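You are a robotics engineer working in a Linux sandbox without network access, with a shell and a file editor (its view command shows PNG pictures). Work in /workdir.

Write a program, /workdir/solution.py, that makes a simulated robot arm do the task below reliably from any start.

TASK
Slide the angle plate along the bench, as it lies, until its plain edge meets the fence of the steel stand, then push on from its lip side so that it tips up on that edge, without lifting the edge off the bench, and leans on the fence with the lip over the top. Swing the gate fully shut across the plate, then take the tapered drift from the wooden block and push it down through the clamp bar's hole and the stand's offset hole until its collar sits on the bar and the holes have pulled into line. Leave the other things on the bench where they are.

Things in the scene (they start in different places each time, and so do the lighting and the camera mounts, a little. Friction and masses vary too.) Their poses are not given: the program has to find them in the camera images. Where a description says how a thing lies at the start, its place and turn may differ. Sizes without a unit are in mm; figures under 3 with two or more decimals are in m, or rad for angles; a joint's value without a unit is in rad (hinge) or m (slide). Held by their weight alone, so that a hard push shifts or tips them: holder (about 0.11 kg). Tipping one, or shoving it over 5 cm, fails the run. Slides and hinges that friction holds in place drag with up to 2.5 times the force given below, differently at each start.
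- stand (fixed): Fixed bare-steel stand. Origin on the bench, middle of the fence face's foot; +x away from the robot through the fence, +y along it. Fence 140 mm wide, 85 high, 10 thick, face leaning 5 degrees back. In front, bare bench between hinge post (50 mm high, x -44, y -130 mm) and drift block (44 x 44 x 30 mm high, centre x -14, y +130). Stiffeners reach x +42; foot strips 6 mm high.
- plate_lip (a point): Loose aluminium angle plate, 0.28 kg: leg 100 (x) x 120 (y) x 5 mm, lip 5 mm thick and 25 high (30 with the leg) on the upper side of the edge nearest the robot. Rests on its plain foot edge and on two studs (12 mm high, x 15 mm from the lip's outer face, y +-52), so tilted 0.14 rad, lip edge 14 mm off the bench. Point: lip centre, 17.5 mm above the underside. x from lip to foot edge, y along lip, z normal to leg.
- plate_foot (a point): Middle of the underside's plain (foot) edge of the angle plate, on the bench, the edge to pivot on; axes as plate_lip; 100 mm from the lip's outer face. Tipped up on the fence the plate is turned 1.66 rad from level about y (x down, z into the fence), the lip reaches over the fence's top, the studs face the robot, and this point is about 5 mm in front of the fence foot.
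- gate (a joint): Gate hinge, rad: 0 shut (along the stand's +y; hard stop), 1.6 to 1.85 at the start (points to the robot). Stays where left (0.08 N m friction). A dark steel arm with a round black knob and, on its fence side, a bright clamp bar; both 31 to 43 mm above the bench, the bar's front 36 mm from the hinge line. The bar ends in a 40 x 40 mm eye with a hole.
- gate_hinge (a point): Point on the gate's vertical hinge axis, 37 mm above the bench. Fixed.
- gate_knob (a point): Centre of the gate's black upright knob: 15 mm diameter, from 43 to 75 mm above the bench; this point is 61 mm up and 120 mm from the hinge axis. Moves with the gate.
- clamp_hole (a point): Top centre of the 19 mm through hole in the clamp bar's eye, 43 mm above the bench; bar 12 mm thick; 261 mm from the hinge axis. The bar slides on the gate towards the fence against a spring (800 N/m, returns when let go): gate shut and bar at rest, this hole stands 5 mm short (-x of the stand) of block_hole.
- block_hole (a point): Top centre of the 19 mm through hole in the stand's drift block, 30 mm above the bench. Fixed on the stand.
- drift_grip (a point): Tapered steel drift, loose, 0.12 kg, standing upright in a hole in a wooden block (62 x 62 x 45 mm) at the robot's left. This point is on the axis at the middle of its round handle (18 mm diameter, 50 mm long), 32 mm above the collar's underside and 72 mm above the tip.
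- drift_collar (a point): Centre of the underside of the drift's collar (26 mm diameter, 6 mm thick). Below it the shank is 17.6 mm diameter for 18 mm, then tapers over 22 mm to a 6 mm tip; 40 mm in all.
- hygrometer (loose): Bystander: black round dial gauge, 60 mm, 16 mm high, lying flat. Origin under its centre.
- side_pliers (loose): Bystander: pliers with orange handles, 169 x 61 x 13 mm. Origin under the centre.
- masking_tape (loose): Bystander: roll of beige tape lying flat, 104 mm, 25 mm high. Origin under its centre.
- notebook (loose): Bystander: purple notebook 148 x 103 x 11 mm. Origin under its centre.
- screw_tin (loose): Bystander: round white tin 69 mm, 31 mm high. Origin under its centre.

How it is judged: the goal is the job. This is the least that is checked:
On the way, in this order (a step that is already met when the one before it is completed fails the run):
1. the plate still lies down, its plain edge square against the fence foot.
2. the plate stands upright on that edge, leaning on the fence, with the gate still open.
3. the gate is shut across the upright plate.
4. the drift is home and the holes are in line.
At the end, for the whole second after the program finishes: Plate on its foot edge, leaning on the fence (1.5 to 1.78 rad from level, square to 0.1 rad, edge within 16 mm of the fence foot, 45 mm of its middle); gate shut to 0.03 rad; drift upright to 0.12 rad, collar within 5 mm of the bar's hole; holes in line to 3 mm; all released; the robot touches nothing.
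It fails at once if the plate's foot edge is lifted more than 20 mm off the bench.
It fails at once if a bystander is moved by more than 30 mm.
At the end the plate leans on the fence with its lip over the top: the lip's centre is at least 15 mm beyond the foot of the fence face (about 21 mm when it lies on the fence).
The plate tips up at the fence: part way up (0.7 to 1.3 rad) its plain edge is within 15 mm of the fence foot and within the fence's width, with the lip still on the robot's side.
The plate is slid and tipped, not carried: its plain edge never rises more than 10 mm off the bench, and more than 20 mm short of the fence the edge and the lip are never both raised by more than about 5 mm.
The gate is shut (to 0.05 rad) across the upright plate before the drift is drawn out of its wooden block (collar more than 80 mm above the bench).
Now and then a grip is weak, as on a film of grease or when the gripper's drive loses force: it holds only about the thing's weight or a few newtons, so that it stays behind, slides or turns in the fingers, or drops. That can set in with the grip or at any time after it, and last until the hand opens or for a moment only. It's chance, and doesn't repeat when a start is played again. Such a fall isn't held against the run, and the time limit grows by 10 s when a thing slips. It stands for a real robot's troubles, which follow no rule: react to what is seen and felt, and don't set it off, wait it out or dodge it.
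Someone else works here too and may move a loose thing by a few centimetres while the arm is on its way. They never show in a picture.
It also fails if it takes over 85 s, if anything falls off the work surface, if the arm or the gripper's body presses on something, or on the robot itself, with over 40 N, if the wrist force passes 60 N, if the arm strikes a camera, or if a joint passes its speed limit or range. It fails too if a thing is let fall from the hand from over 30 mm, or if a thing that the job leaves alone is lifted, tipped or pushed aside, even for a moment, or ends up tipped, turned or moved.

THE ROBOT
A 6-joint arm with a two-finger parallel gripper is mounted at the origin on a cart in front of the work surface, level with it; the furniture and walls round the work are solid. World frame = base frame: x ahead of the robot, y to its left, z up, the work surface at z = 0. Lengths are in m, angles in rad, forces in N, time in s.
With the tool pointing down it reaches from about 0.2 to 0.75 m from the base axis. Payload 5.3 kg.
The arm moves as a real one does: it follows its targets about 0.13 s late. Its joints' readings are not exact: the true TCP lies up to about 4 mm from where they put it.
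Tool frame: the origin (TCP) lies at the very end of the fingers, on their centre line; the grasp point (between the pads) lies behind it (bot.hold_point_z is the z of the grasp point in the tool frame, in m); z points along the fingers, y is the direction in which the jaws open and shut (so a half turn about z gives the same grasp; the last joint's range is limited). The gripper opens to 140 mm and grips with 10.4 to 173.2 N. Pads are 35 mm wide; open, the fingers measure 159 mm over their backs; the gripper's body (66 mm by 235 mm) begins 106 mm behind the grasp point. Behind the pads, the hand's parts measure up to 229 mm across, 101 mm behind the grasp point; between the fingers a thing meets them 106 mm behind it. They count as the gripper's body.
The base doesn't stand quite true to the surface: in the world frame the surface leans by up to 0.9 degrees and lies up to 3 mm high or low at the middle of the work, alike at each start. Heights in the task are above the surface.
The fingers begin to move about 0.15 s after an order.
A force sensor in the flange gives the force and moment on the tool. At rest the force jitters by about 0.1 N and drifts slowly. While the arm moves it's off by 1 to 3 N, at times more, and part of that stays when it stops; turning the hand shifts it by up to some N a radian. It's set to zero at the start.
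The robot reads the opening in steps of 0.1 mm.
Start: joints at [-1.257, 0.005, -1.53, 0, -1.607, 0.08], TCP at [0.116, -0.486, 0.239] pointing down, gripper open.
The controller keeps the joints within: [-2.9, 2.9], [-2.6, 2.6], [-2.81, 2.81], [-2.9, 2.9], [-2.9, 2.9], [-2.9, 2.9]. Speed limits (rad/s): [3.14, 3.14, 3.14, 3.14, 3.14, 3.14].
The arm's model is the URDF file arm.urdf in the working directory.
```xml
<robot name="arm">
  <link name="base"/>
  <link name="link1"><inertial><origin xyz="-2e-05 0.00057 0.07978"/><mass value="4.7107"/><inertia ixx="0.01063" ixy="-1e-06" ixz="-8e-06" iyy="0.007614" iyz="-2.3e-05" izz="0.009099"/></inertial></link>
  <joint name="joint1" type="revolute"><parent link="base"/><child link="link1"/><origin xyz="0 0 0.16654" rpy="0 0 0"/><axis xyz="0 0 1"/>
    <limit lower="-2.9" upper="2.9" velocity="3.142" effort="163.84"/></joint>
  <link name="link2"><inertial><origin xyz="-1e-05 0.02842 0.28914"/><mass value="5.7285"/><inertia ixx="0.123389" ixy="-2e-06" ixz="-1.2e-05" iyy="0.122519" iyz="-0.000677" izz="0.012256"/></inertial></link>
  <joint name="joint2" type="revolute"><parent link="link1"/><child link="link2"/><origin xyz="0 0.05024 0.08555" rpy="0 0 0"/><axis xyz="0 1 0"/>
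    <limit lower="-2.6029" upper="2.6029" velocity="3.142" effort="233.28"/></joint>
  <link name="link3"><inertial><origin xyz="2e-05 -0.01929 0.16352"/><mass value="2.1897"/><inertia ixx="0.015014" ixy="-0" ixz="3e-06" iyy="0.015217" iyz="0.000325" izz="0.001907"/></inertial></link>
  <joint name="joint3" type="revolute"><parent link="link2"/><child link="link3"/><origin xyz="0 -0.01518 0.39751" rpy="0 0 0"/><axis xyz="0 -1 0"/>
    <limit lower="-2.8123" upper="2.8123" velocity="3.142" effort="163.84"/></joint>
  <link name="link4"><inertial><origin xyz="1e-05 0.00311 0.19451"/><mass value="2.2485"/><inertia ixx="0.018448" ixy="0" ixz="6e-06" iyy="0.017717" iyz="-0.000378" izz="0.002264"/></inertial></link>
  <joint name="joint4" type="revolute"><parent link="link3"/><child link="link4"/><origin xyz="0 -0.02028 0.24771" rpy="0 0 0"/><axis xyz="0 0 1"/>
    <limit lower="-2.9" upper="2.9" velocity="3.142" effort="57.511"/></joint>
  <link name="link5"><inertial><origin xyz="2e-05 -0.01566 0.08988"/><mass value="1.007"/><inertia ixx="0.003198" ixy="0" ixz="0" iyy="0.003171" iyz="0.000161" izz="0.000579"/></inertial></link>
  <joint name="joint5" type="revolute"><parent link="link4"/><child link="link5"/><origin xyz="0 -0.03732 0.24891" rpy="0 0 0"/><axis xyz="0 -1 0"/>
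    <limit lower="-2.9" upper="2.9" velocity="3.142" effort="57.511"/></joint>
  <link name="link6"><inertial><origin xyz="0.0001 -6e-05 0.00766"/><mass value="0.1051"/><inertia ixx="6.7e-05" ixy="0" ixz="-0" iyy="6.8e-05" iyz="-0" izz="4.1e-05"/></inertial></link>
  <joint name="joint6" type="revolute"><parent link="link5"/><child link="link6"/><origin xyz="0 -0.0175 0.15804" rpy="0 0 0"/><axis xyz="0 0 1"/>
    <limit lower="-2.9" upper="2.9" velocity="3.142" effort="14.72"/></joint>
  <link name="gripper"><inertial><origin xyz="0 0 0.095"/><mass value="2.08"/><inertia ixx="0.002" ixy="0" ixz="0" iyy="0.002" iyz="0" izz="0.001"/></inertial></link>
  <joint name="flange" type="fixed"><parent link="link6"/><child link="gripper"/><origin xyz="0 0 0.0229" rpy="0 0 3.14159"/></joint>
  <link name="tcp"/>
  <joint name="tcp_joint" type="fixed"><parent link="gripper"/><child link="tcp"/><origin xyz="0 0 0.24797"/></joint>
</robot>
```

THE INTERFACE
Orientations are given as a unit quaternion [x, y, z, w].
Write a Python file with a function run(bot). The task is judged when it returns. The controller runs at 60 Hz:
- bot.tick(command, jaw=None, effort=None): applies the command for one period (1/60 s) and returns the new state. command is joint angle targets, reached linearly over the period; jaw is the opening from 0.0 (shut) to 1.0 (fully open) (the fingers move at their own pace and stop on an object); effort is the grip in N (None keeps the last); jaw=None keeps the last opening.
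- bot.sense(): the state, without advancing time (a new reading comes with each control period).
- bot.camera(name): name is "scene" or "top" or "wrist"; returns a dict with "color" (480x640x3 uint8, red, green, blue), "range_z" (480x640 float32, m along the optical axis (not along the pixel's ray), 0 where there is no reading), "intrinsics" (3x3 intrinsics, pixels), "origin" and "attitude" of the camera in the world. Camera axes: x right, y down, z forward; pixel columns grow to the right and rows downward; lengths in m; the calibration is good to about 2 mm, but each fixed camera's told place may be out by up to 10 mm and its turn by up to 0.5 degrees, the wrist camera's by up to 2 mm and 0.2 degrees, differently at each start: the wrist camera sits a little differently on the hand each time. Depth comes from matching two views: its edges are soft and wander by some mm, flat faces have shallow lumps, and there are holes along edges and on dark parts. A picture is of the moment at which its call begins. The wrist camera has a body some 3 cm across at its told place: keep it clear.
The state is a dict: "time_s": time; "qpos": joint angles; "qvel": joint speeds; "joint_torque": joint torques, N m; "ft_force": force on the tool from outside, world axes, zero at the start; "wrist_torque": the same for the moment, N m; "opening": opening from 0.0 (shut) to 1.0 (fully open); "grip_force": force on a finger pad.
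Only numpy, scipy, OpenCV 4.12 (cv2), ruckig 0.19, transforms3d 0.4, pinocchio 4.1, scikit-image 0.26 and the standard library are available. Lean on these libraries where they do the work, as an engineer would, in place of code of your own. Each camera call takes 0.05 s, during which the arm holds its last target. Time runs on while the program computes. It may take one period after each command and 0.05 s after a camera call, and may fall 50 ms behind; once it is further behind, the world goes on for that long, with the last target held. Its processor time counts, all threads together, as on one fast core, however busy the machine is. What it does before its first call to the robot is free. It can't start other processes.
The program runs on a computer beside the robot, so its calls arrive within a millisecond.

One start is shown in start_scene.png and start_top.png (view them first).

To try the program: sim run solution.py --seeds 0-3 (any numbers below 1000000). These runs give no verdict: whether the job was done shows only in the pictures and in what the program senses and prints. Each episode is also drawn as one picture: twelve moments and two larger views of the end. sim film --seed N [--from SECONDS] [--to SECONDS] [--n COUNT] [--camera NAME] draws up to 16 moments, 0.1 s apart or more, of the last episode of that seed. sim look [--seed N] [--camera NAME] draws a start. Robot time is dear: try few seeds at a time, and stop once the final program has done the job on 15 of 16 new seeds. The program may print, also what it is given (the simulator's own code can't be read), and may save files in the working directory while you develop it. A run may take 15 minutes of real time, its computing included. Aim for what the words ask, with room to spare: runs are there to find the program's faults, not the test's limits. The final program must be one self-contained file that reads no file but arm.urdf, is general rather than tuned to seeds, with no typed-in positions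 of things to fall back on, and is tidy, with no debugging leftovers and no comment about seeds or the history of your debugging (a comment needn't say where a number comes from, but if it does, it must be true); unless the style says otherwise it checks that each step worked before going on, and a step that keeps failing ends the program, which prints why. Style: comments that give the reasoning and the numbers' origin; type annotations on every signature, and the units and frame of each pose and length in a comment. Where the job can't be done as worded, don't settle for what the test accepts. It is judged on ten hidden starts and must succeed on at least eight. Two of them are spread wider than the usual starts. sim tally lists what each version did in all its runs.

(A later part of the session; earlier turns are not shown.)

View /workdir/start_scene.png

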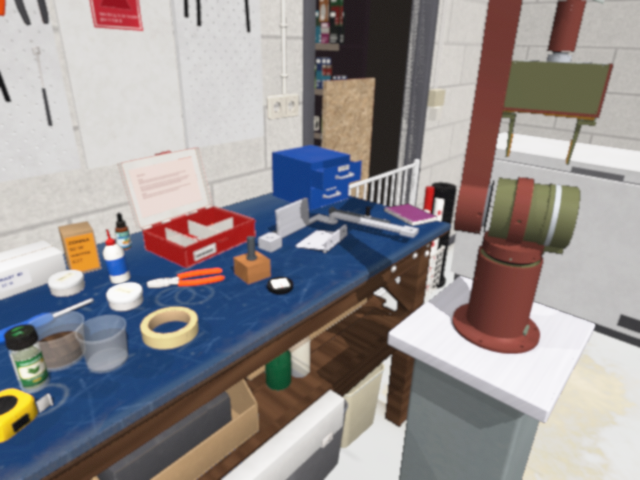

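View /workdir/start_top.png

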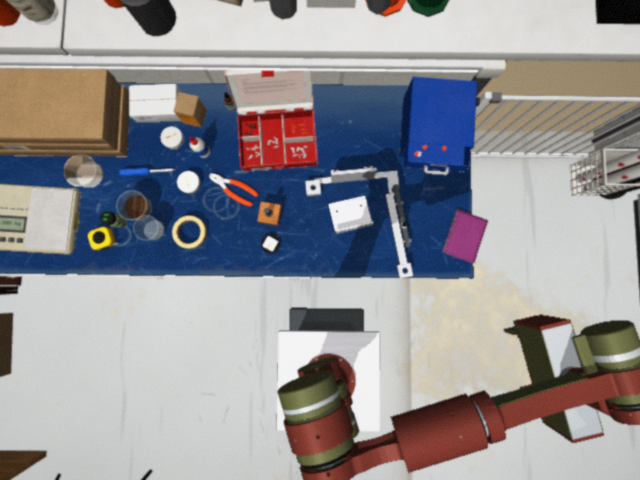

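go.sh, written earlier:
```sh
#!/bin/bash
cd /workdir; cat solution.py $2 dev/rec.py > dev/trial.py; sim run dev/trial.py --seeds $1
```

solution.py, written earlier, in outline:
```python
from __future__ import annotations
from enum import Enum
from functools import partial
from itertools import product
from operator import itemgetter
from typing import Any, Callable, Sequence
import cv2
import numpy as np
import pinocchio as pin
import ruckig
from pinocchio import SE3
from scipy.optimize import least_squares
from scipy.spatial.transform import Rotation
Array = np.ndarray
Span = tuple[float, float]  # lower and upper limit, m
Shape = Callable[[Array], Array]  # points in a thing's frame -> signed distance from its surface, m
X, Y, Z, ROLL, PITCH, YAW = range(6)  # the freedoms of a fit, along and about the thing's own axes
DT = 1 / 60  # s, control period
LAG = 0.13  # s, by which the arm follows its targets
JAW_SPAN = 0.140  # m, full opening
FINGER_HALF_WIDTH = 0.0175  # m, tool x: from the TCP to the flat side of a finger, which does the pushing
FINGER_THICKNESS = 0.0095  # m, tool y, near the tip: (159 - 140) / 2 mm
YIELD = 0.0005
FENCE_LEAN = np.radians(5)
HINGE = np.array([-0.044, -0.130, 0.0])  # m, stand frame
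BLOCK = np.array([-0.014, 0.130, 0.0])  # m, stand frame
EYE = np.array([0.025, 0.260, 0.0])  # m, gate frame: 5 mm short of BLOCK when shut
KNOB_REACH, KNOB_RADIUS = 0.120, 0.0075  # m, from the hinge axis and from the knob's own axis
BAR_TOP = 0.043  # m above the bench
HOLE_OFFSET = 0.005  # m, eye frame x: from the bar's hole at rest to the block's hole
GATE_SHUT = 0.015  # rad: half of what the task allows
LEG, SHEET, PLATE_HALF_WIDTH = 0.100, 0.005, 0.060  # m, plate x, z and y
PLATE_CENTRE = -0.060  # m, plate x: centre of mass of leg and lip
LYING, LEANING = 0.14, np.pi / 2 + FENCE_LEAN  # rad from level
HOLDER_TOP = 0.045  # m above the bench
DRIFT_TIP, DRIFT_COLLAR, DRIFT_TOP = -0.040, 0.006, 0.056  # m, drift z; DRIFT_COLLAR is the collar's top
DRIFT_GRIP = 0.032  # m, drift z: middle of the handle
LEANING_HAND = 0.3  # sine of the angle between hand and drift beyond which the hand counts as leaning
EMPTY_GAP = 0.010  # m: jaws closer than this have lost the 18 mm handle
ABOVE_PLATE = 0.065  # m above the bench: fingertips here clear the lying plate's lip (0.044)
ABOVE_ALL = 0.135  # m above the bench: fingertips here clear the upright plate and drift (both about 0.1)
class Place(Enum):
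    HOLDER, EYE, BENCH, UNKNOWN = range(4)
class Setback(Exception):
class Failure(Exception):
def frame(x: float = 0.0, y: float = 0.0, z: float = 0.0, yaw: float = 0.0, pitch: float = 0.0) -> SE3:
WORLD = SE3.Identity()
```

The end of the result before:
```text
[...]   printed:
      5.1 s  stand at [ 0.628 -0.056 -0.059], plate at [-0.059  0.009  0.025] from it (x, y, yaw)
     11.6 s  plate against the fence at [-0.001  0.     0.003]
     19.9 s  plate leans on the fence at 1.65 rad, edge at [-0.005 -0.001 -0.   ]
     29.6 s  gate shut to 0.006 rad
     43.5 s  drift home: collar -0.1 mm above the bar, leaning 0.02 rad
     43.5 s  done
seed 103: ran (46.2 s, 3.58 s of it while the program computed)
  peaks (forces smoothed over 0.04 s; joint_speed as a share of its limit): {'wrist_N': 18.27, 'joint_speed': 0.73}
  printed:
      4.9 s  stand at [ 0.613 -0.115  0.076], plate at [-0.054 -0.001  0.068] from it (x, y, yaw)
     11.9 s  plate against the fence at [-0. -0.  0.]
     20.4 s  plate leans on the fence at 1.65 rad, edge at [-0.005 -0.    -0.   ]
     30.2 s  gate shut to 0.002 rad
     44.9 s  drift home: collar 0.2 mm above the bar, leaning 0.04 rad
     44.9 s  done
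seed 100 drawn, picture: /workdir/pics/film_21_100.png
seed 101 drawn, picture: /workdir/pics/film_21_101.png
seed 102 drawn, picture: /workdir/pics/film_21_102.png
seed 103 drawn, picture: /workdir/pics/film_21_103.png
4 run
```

```bash
cd /workdir; sim film --seed 100 --from 8 --to 30 --n 16 --camera wrist; sim run solution.py --seeds 104-109
```

```text
picture: /workdir/pics/part_3_100.png
seed 104: ran (43.96 s, 1.39 s of it while the program computed)
  peaks (forces smoothed over 0.04 s; joint_speed as a share of its limit): {'wrist_N': 17.88, 'joint_speed': 0.74}
  printed:
      2.9 s  stand at [ 0.629 -0.103 -0.1  ], plate at [-0.066  0.017 -0.034] from it (x, y, yaw)
     10.2 s  plate against the fence at [-0.001  0.001  0.003]
     18.5 s  plate leans on the fence at 1.66 rad, edge at [-0.005  0.002 -0.   ]
     28.2 s  gate shut to 0.002 rad
     42.6 s  drift home: collar -0.2 mm above the bar, leaning 0.02 rad
     42.6 s  done
seed 105: ran (43.08 s, 1.37 s of it while the program computed)
  peaks (forces smoothed over 0.04 s; joint_speed as a share of its limit): {'wrist_N': 18.11, 'joint_speed': 0.75}
  printed:
      2.7 s  stand at [ 0.581 -0.119 -0.003], plate at [-0.066 -0.     0.016] from it (x, y, yaw)
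      9.4 s  plate against the fence at [-0.001 -0.001  0.001]
     17.7 s  plate leans on the fence at 1.65 rad, edge at [-0.005  0.    -0.   ]
     27.2 s  gate shut to 0.002 rad
     41.7 s  drift home: collar 0.1 mm above the bar, leaning 0.02 rad
     41.7 s  done
seed 106: ran (44.0 s, 2.0 s of it while the program computed)
  peaks (forces smoothed over 0.04 s; joint_speed as a share of its limit): {'wrist_N': 18.12, 'joint_speed': 0.73}
  printed:
      2.7 s  stand at [ 0.593 -0.187 -0.019], plate at [-0.052 -0.01  -0.122] from it (x, y, yaw)
      9.6 s  plate against the fence at [-0.001 -0.     0.002]
     18.0 s  plate leans on the fence at 1.65 rad, edge at [-0.005  0.002 -0.   ]
     27.5 s  gate shut to 0.005 rad
     42.6 s  drift home: collar -0.0 mm above the bar, leaning 0.01 rad
     42.6 s  done
seed 107: ran (43.7 s, 1.58 s of it while the program computed)
  peaks (forces smoothed over 0.04 s; joint_speed as a share of its limit): {'wrist_N': 18.43, 'joint_speed': 0.74}
  printed:
      2.5 s  stand at [ 0.603 -0.154 -0.056], plate at [-0.065  0.003 -0.102] from it (x, y, yaw)
      9.4 s  plate against the fence at [-0.001 -0.     0.001]
     17.7 s  plate leans on the fence at 1.64 rad, edge at [-0.004  0.002 -0.   ]
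     27.5 s  gate shut to 0.005 rad
     42.4 s  drift home: collar 0.2 mm above the bar, leaning 0.01 rad
     42.4 s  done
seed 108: ran (43.49 s, 1.02 s of it while the program computed)
  peaks (forces smoothed over 0.04 s; joint_speed as a share of its limit): {'wrist_N': 18.11, 'joint_speed': 0.73}
  printed:
      2.3 s  stand at [ 0.616 -0.161 -0.044], plate at [-0.07   0.002  0.148] from it (x, y, yaw)
      9.5 s  plate against the fence at [-0.001 -0.001  0.001]
     17.8 s  plate leans on the fence at 1.65 rad, edge at [-0.005 -0.    -0.   ]
     27.9 s  gate shut to 0.003 rad
     42.1 s  drift home: collar 0.0 mm above the bar, leaning 0.02 rad
     42.1 s  done
seed 109: ran (42.84 s, 1.51 s of it while the program computed)
  peaks (forces smoothed over 0.04 s; joint_speed as a share of its limit): {'wrist_N': 18.6, 'joint_speed': 0.74}
  printed:
      2.5 s  stand at [ 0.628 -0.112 -0.054], plate at [-0.061 -0.001  0.002] from it (x, y, yaw)
      9.1 s  plate against the fence at [-0.001  0.     0.002]
     17.4 s  plate leans on the fence at 1.65 rad, edge at [-0.005 -0.001  0.   ]
     27.1 s  gate shut to 0.008 rad
     41.5 s  drift home: collar 0.0 mm above the bar, leaning 0.02 rad
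     41.5 s  done
seed 104 drawn, picture: /workdir/pics/film_27_104.png
seed 105 drawn, picture: /workdir/pics/film_27_105.png
seed 106 drawn, picture: /workdir/pics/film_27_106.png
seed 107 drawn, picture: /workdir/pics/film_27_107.png
seed 108 drawn, picture: /workdir/pics/film_27_108.png
seed 109 drawn, picture: /workdir/pics/film_27_109.png
6 run
```

View /workdir/pics/part_3_100.png

```bash
cd /workdir; sim run solution.py --seeds 110-115
```

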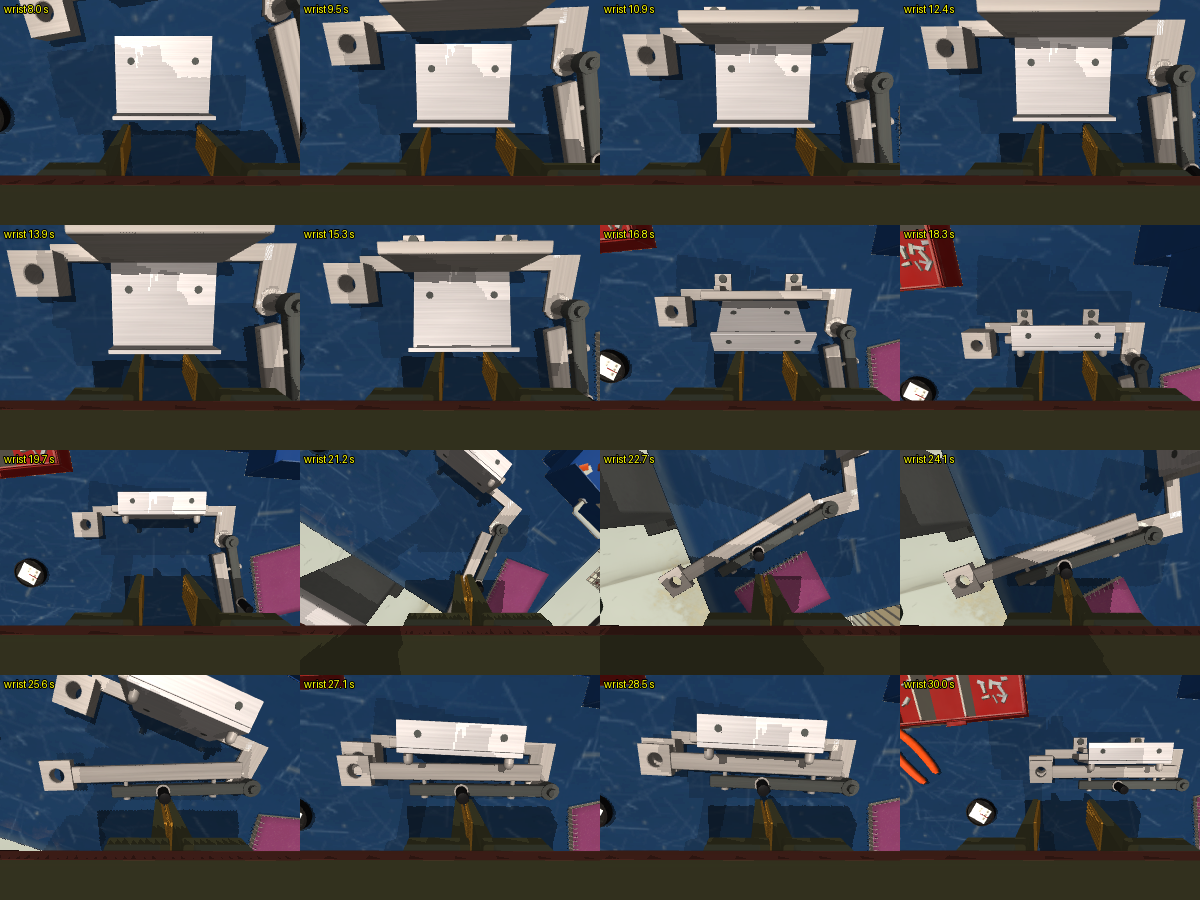

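```text
seed 110: ran (43.35 s, 1.52 s of it while the program computed)
  peaks (forces smoothed over 0.04 s; joint_speed as a share of its limit): {'wrist_N': 18.43, 'joint_speed': 0.73}
  printed:
      3.0 s  stand at [ 0.565 -0.158  0.094], plate at [-0.073  0.034  0.135] from it (x, y, yaw)
     10.1 s  plate against the fence at [-0.001  0.004  0.001]
     18.5 s  plate leans on the fence at 1.65 rad, edge at [-0.005  0.004 -0.   ]
     28.1 s  gate shut to 0.004 rad
     42.0 s  drift home: collar 0.3 mm above the bar, leaning 0.03 rad
     42.0 s  done
seed 111: ran (43.12 s, 1.87 s of it while the program computed)
  peaks (forces smoothed over 0.04 s; joint_speed as a share of its limit): {'wrist_N': 18.86, 'joint_speed': 0.74}
  printed:
      3.4 s  stand at [ 0.555 -0.157  0.032], plate at [-0.058  0.005  0.187] from it (x, y, yaw)
     10.1 s  plate against the fence at [-0.001 -0.001  0.001]
     18.4 s  plate leans on the fence at 1.65 rad, edge at [-0.005 -0.001  0.   ]
     27.8 s  gate shut to 0.002 rad
     41.8 s  drift home: collar 0.0 mm above the bar, leaning 0.01 rad
     41.8 s  done
seed 112: ran (42.38 s, 1.35 s of it while the program computed)
  peaks (forces smoothed over 0.04 s; joint_speed as a share of its limit): {'wrist_N': 18.12, 'joint_speed': 0.74}
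  printed:
      3.0 s  stand at [ 0.596 -0.129 -0.121], plate at [-0.074  0.005 -0.093] from it (x, y, yaw)
     10.0 s  plate against the fence at [-0.001 -0.     0.001]
     18.3 s  plate leans on the fence at 1.65 rad, edge at [-0.005 -0.001 -0.   ]
     27.7 s  gate shut to 0.002 rad
     41.0 s  drift home: collar 0.1 mm above the bar, leaning 0.02 rad
     41.0 s  done
seed 113: ran (42.67 s, 1.48 s of it while the program computed)
  peaks (forces smoothed over 0.04 s; joint_speed as a share of its limit): {'wrist_N': 18.91, 'joint_speed': 0.74}
  printed:
      2.9 s  stand at [ 0.582 -0.124  0.014], plate at [-0.064  0.022 -0.13 ] from it (x, y, yaw)
      9.5 s  plate against the fence at [-0.001  0.002  0.002]
     17.5 s  plate leans on the fence at 1.66 rad, edge at [-0.005  0.003  0.   ]
     26.8 s  gate shut to 0.004 rad
     41.3 s  drift home: collar 0.3 mm above the bar, leaning 0.03 rad
     41.3 s  done
seed 114: ran (45.11 s, 1.14 s of it while the program computed)
  peaks (forces smoothed over 0.04 s; joint_speed as a share of its limit): {'wrist_N': 18.27, 'joint_speed': 0.75}
  printed:
      2.4 s  stand at [ 0.591 -0.111 -0.015], plate at [-0.073  0.034  0.179] from it (x, y, yaw)
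      9.4 s  plate against the fence at [-0.001  0.003  0.001]
     17.8 s  plate leans on the fence at 1.65 rad, edge at [-0.005  0.001  0.   ]
     27.5 s  gate shut to 0.004 rad
     43.8 s  drift home: collar 0.0 mm above the bar, leaning 0.02 rad
     43.8 s  done
seed 115: ran (42.23 s, 0.82 s of it while the program computed)
  peaks (forces smoothed over 0.04 s; joint_speed as a share of its limit): {'wrist_N': 18.5, 'joint_speed': 0.73}
  printed:
      2.4 s  stand at [ 0.589 -0.119  0.067], plate at [-0.076 -0.006 -0.041] from it (x, y, yaw)
      8.9 s  plate against the fence at [-0.001  0.     0.001]
     17.0 s  plate leans on the fence at 1.65 rad, edge at [-0.005 -0.001 -0.   ]
     26.2 s  gate shut to 0.006 rad
     40.8 s  drift home: collar -0.1 mm above the bar, leaning 0.01 rad
     40.8 s  done
seed 110 drawn, picture: /workdir/pics/film_33_110.png
seed 111 drawn, picture: /workdir/pics/film_33_111.png
seed 112 drawn, picture: /workdir/pics/film_33_112.png
seed 113 drawn, picture: /workdir/pics/film_33_113.png
seed 114 drawn, picture: /workdir/pics/film_33_114.png
seed 115 drawn, picture: /workdir/pics/film_33_115.png
6 run
```

```bash
cd /workdir; python3 - <<'EOF'
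import cv2,glob
W=[];T=[]
for s in range(100,116):
    im=cv2.imread(glob.glob(f'pics/film_*_{s}.png')[0])
    w=im[775:985,200:600].copy(); cv2.putText(w,str(s),(5,22),0,.7,(0,255,255),2); W.append(w)
    a=im[70:170,20:250]; b=im[520:620,920:1150]; T.append(cv2.resize(cv2.vconcat([a,b]),(400,348)))
for n,L in(('z',W),('y',T)): cv2.imwrite(f'/tmp/{n}.png',cv2.vconcat([cv2.hconcat(L[i:i+4]) for i in range(0,16,4)]))
EOF
sim tally | tail -40; grep -n -i "seed\|debug\|open(" solution.py; wc -l solution.py; python3 - <<'EOF'
import ast
t=ast.parse(open('/workdir/solution.py').read())
print([f.name for f in ast.walk(t) if isinstance(f,ast.FunctionDef) and (f.returns is None or any(a.annotation is None and a.arg!='self' for a in f.args.args))])
EOF
```

View /tmp/z.png

View /tmp/y.png

```text
version 1, dev/explore.py: 1 runs, on seeds 1; peak wrist force 16 N, highest fall 0 mm, largest shift of a thing to be left alone 0 mm
version 2, dev/trial.py: 1 runs, on seeds 1; peak wrist force 19 N, highest fall 0 mm, largest shift of a thing to be left alone 3 mm
version 3, dev/trial.py: 4 runs, on seeds 2-5; peak wrist force 22 N, highest fall 0 mm, largest shift of a thing to be left alone 4 mm
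version 4, dev/trial.py: 4 runs, on seeds 6-9; peak wrist force 19 N, highest fall 0 mm, largest shift of a thing to be left alone 4 mm
version 5, dev/trial.py: 1 runs, on seeds 9; peak wrist force 19 N, highest fall 34 mm, largest shift of a thing to be left alone 4 mm
version 6, dev/trial.py: 1 runs, on seeds 7; peak wrist force 18 N, highest fall 0 mm, largest shift of a thing to be left alone 5 mm
version 7, dev/trial.py: 1 runs, on seeds 4; peak wrist force 20 N, highest fall 24 mm, largest shift of a thing to be left alone 5 mm
version 8, dev/trial.py: 1 runs, on seeds 10; peak wrist force 18 N, highest fall 0 mm, largest shift of a thing to be left alone 3 mm
version 9, dev/trial.py: 1 runs, on seeds 4; peak wrist force 19 N, highest fall 22 mm, largest shift of a thing to be left alone 2 mm
version 10, dev/trial.py: 2 runs, on seeds 11-12; peak wrist force 19 N, highest fall 60 mm, largest shift of a thing to be left alone 3 mm
version 11, solution.py as it stands: 16 runs, on seeds 100-115; peak wrist force 21 N, highest fall 0 mm, largest shift of a thing to be left alone 6 mm
1039 solution.py
[]
```

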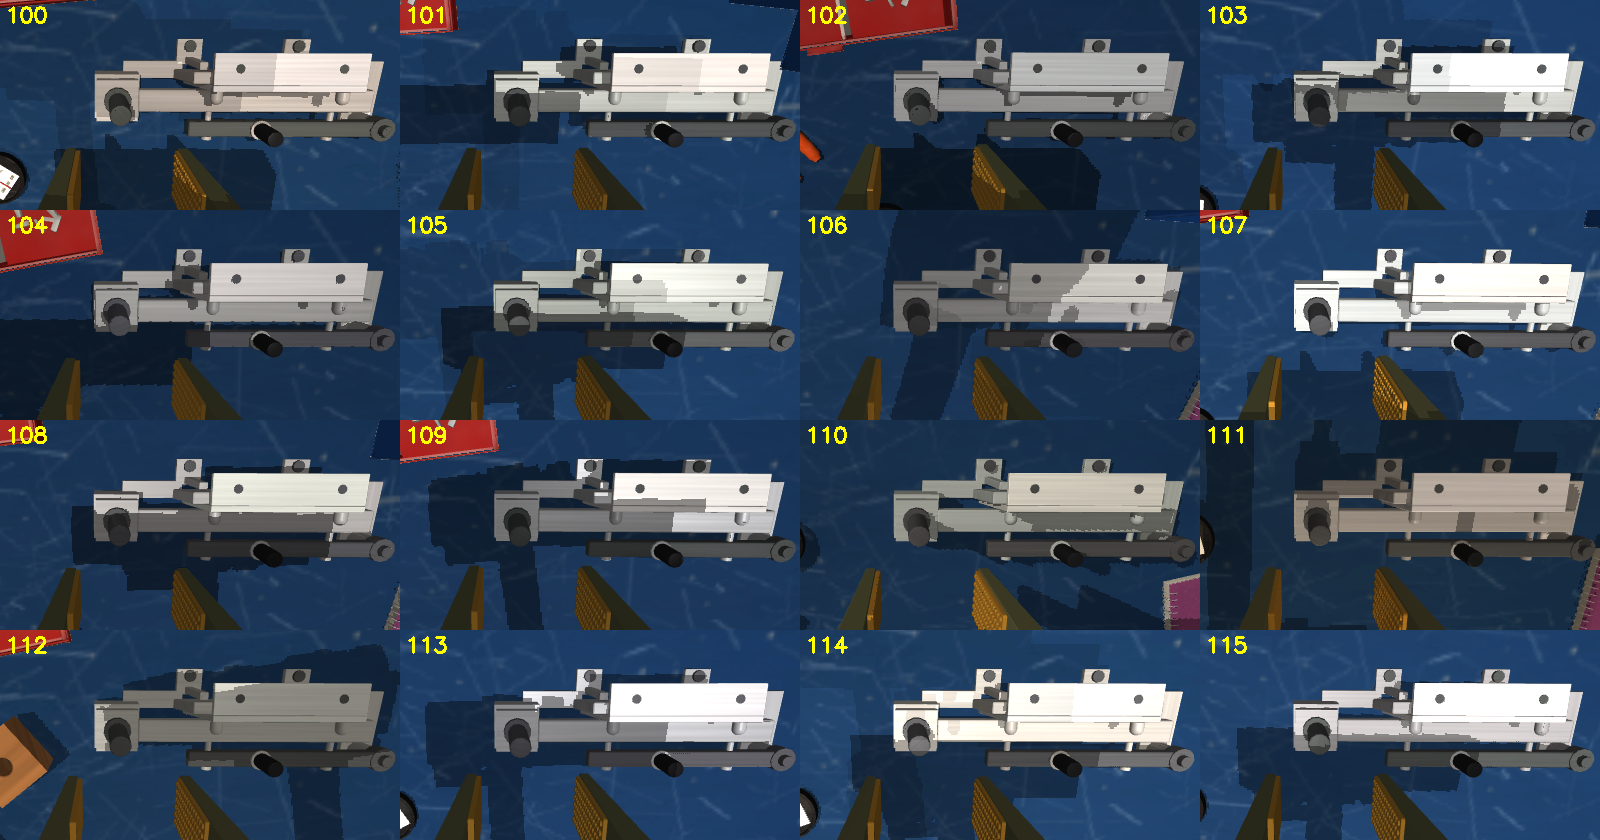

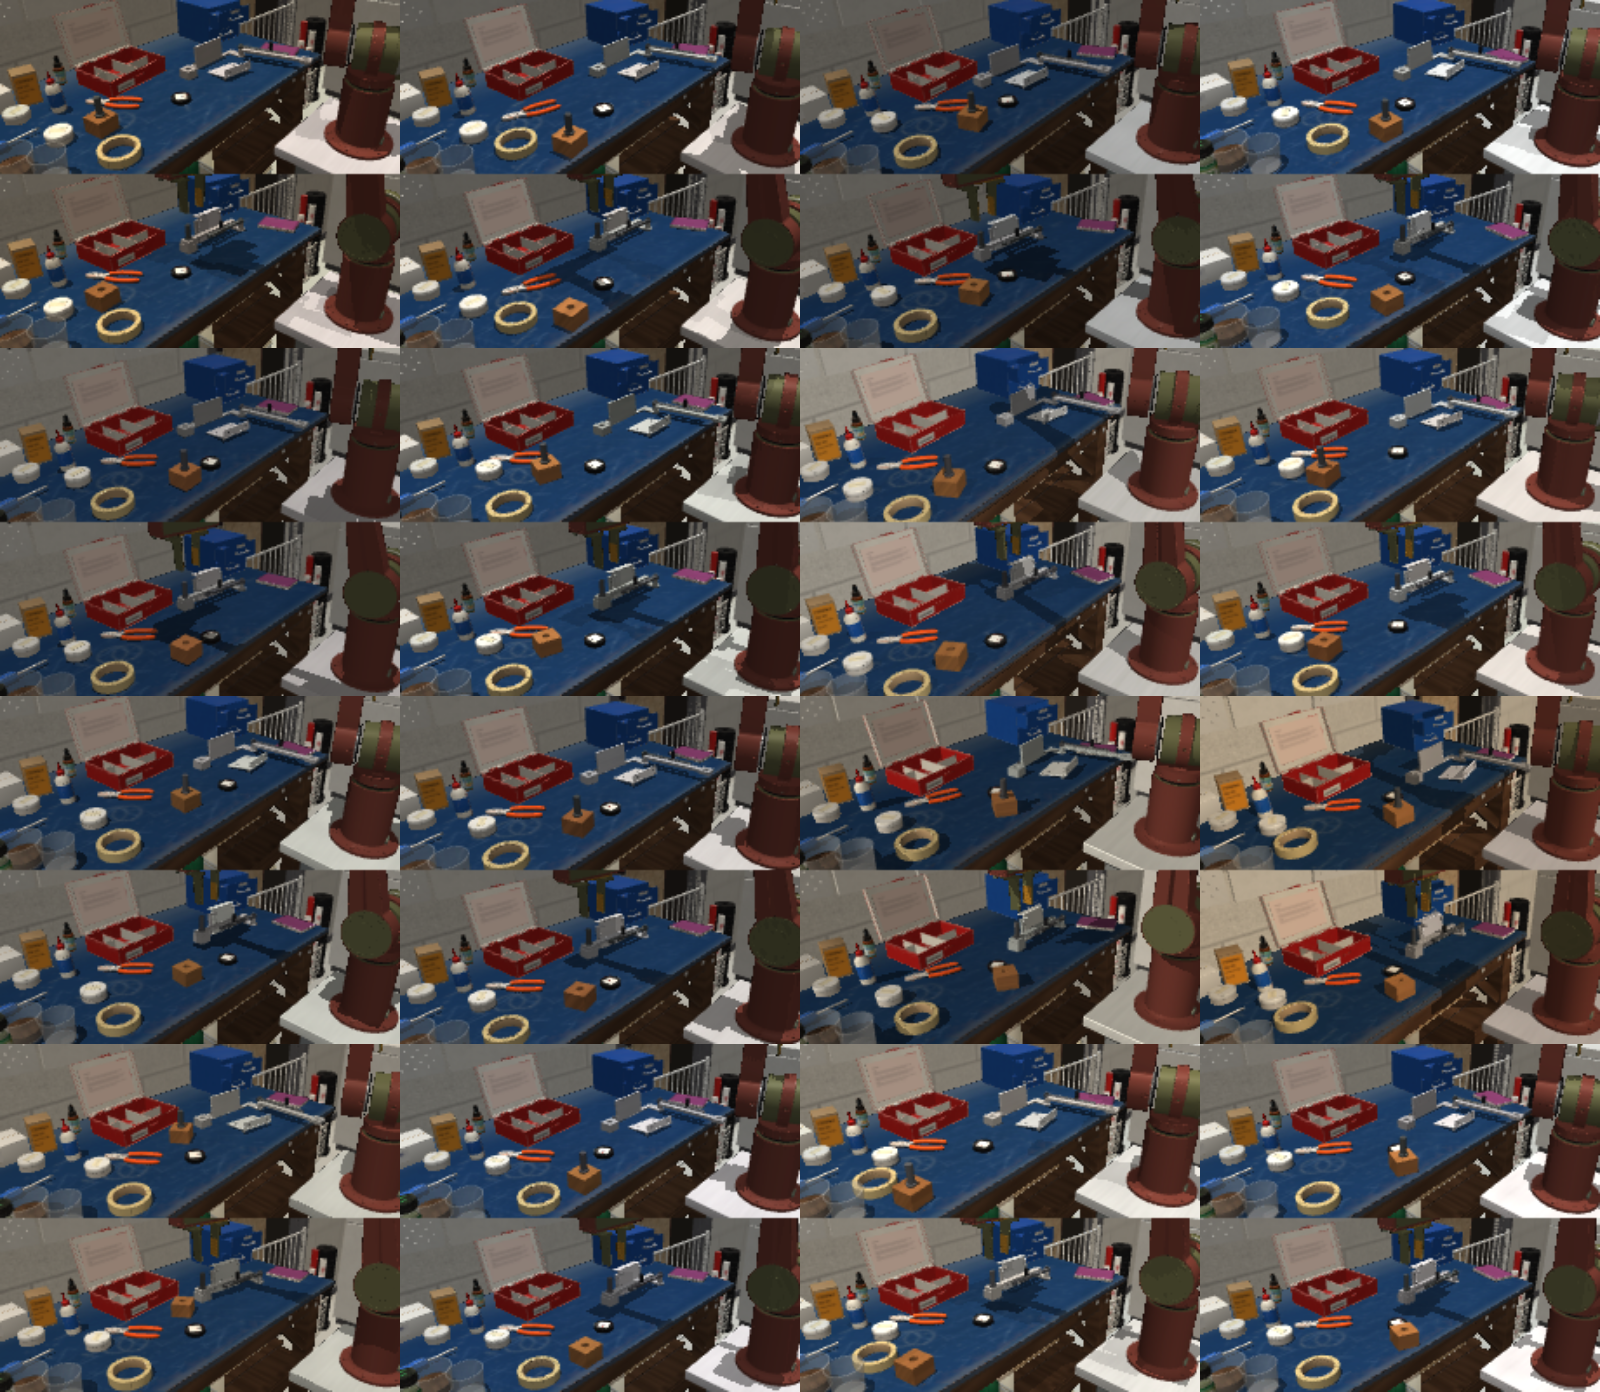

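```bash
cd /workdir; cat > dev/t6.py <<'EOF'
import sys,pickle; sys.path.insert(0,'.')
from solution import *
np.set_printoptions(precision=1,suppress=True,linewidth=200)
def blk(p): return box(p,(-.031,.031),(-.031,.031),(-.05,.045))
for f in sys.argv[1:]:
    log,shots=pickle.load(open(f,'rb'))
    class B:
        def sense(s): return log[0][2]
    arm=Arm(B())
    V=lambda i:View(shots[i][2],arm.forward(shots[i][1]['qpos']),shots[i][1]['opening']*.14)
    v=V(7); h,_=v.search(HOLDER_PROBES,WORLD,(.2,.75),(-.1,.7),[0.])
    h=max((v.fit(blk,h*frame(yaw=a),(X,Y,YAW)) for a in np.arange(0,1.57,.2)),key=lambda r:r[1])[0]
    print(f,'holder shift mm, mrad: before grip / after lift',*[np.array(planar(h,V(i).fit(blk,h,(X,Y,YAW))[0]))*1e3 for i in (8,9)])
EOF
OPENBLAS_NUM_THREADS=1 python3 dev/t6.py dev/rec_{2711,18369,95494,9613,96839,99182}.pkl
cp dev/f_mid.py dev/f_both.py; cat >> dev/f_both.py <<'EOF'
_slide=Job.slide_plate
def slide(self):
    if not hasattr(self,'did'):
        self.did=1; self.centre_plate(planar(self.stand,self.plate*frame(PLATE_CENTRE))[1]); self.say(f"after side push {np.round(planar(self.stand,self.plate),3)}")
    _slide(self)
Job.slide_plate=slide
EOF
dev/go.sh 113 dev/f_both.py
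```

```text
dev/rec_2711.pkl holder shift mm, mrad: before grip / after lift [ 0.3  0.3 -8.4] [ -3.8   0.9 -10.1]
dev/rec_18369.pkl holder shift mm, mrad: before grip / after lift [0. 0. 0.] [  -0.4   -4.4 -113.9]
dev/rec_95494.pkl holder shift mm, mrad: before grip / after lift [0.3 0.3 0.3] [-2.6  1.9  0.4]
dev/rec_9613.pkl holder shift mm, mrad: before grip / after lift [-0.4  0.4 13.1] [-2.   2.  10.2]
dev/rec_96839.pkl holder shift mm, mrad: before grip / after lift [-0.1  0.1 -2.8] [-4.2 -0.5 -7.2]
dev/rec_99182.pkl holder shift mm, mrad: before grip / after lift [-0.8  0.2 14.6] [-1.7  1.9  3.4]
seed 113: ran (73.38 s, 6.97 s of it while the program computed)
  peaks (forces smoothed over 0.04 s; joint_speed as a share of its limit): {'wrist_N': 13.85, 'joint_speed': 0.74}
  printed:
      2.4 s  stand at [ 0.582 -0.124  0.014], plate at [-0.064  0.021 -0.131] from it (x, y, yaw)
      8.8 s  after side push [-0.069 -0.01  -0.12 ]
     15.3 s  plate against the fence at [-0.001 -0.     0.005]
     23.4 s  plate leans on the fence at 1.65 rad, edge at [-0.005 -0.     0.   ]
     32.6 s  gate shut to 0.004 rad
     41.2 s  placing the drift: it slipped out of the fingers
     46.4 s  placing the drift: the fallen drift is no longer seen
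     52.0 s  placing the drift: the fallen drift is no longer seen
     57.6 s  placing the drift: the fallen drift is no longer seen
     66.2 s  placing the drift: it is nowhere to be seen
     71.5 s  placing the drift: the fallen drift is no longer seen
     71.5 s  giving up: placing the drift did not work in 6 attempts
    dev/rec_32437.pkl
seed 113 drawn, picture: /workdir/pics/film_34_113.png
1 run
```

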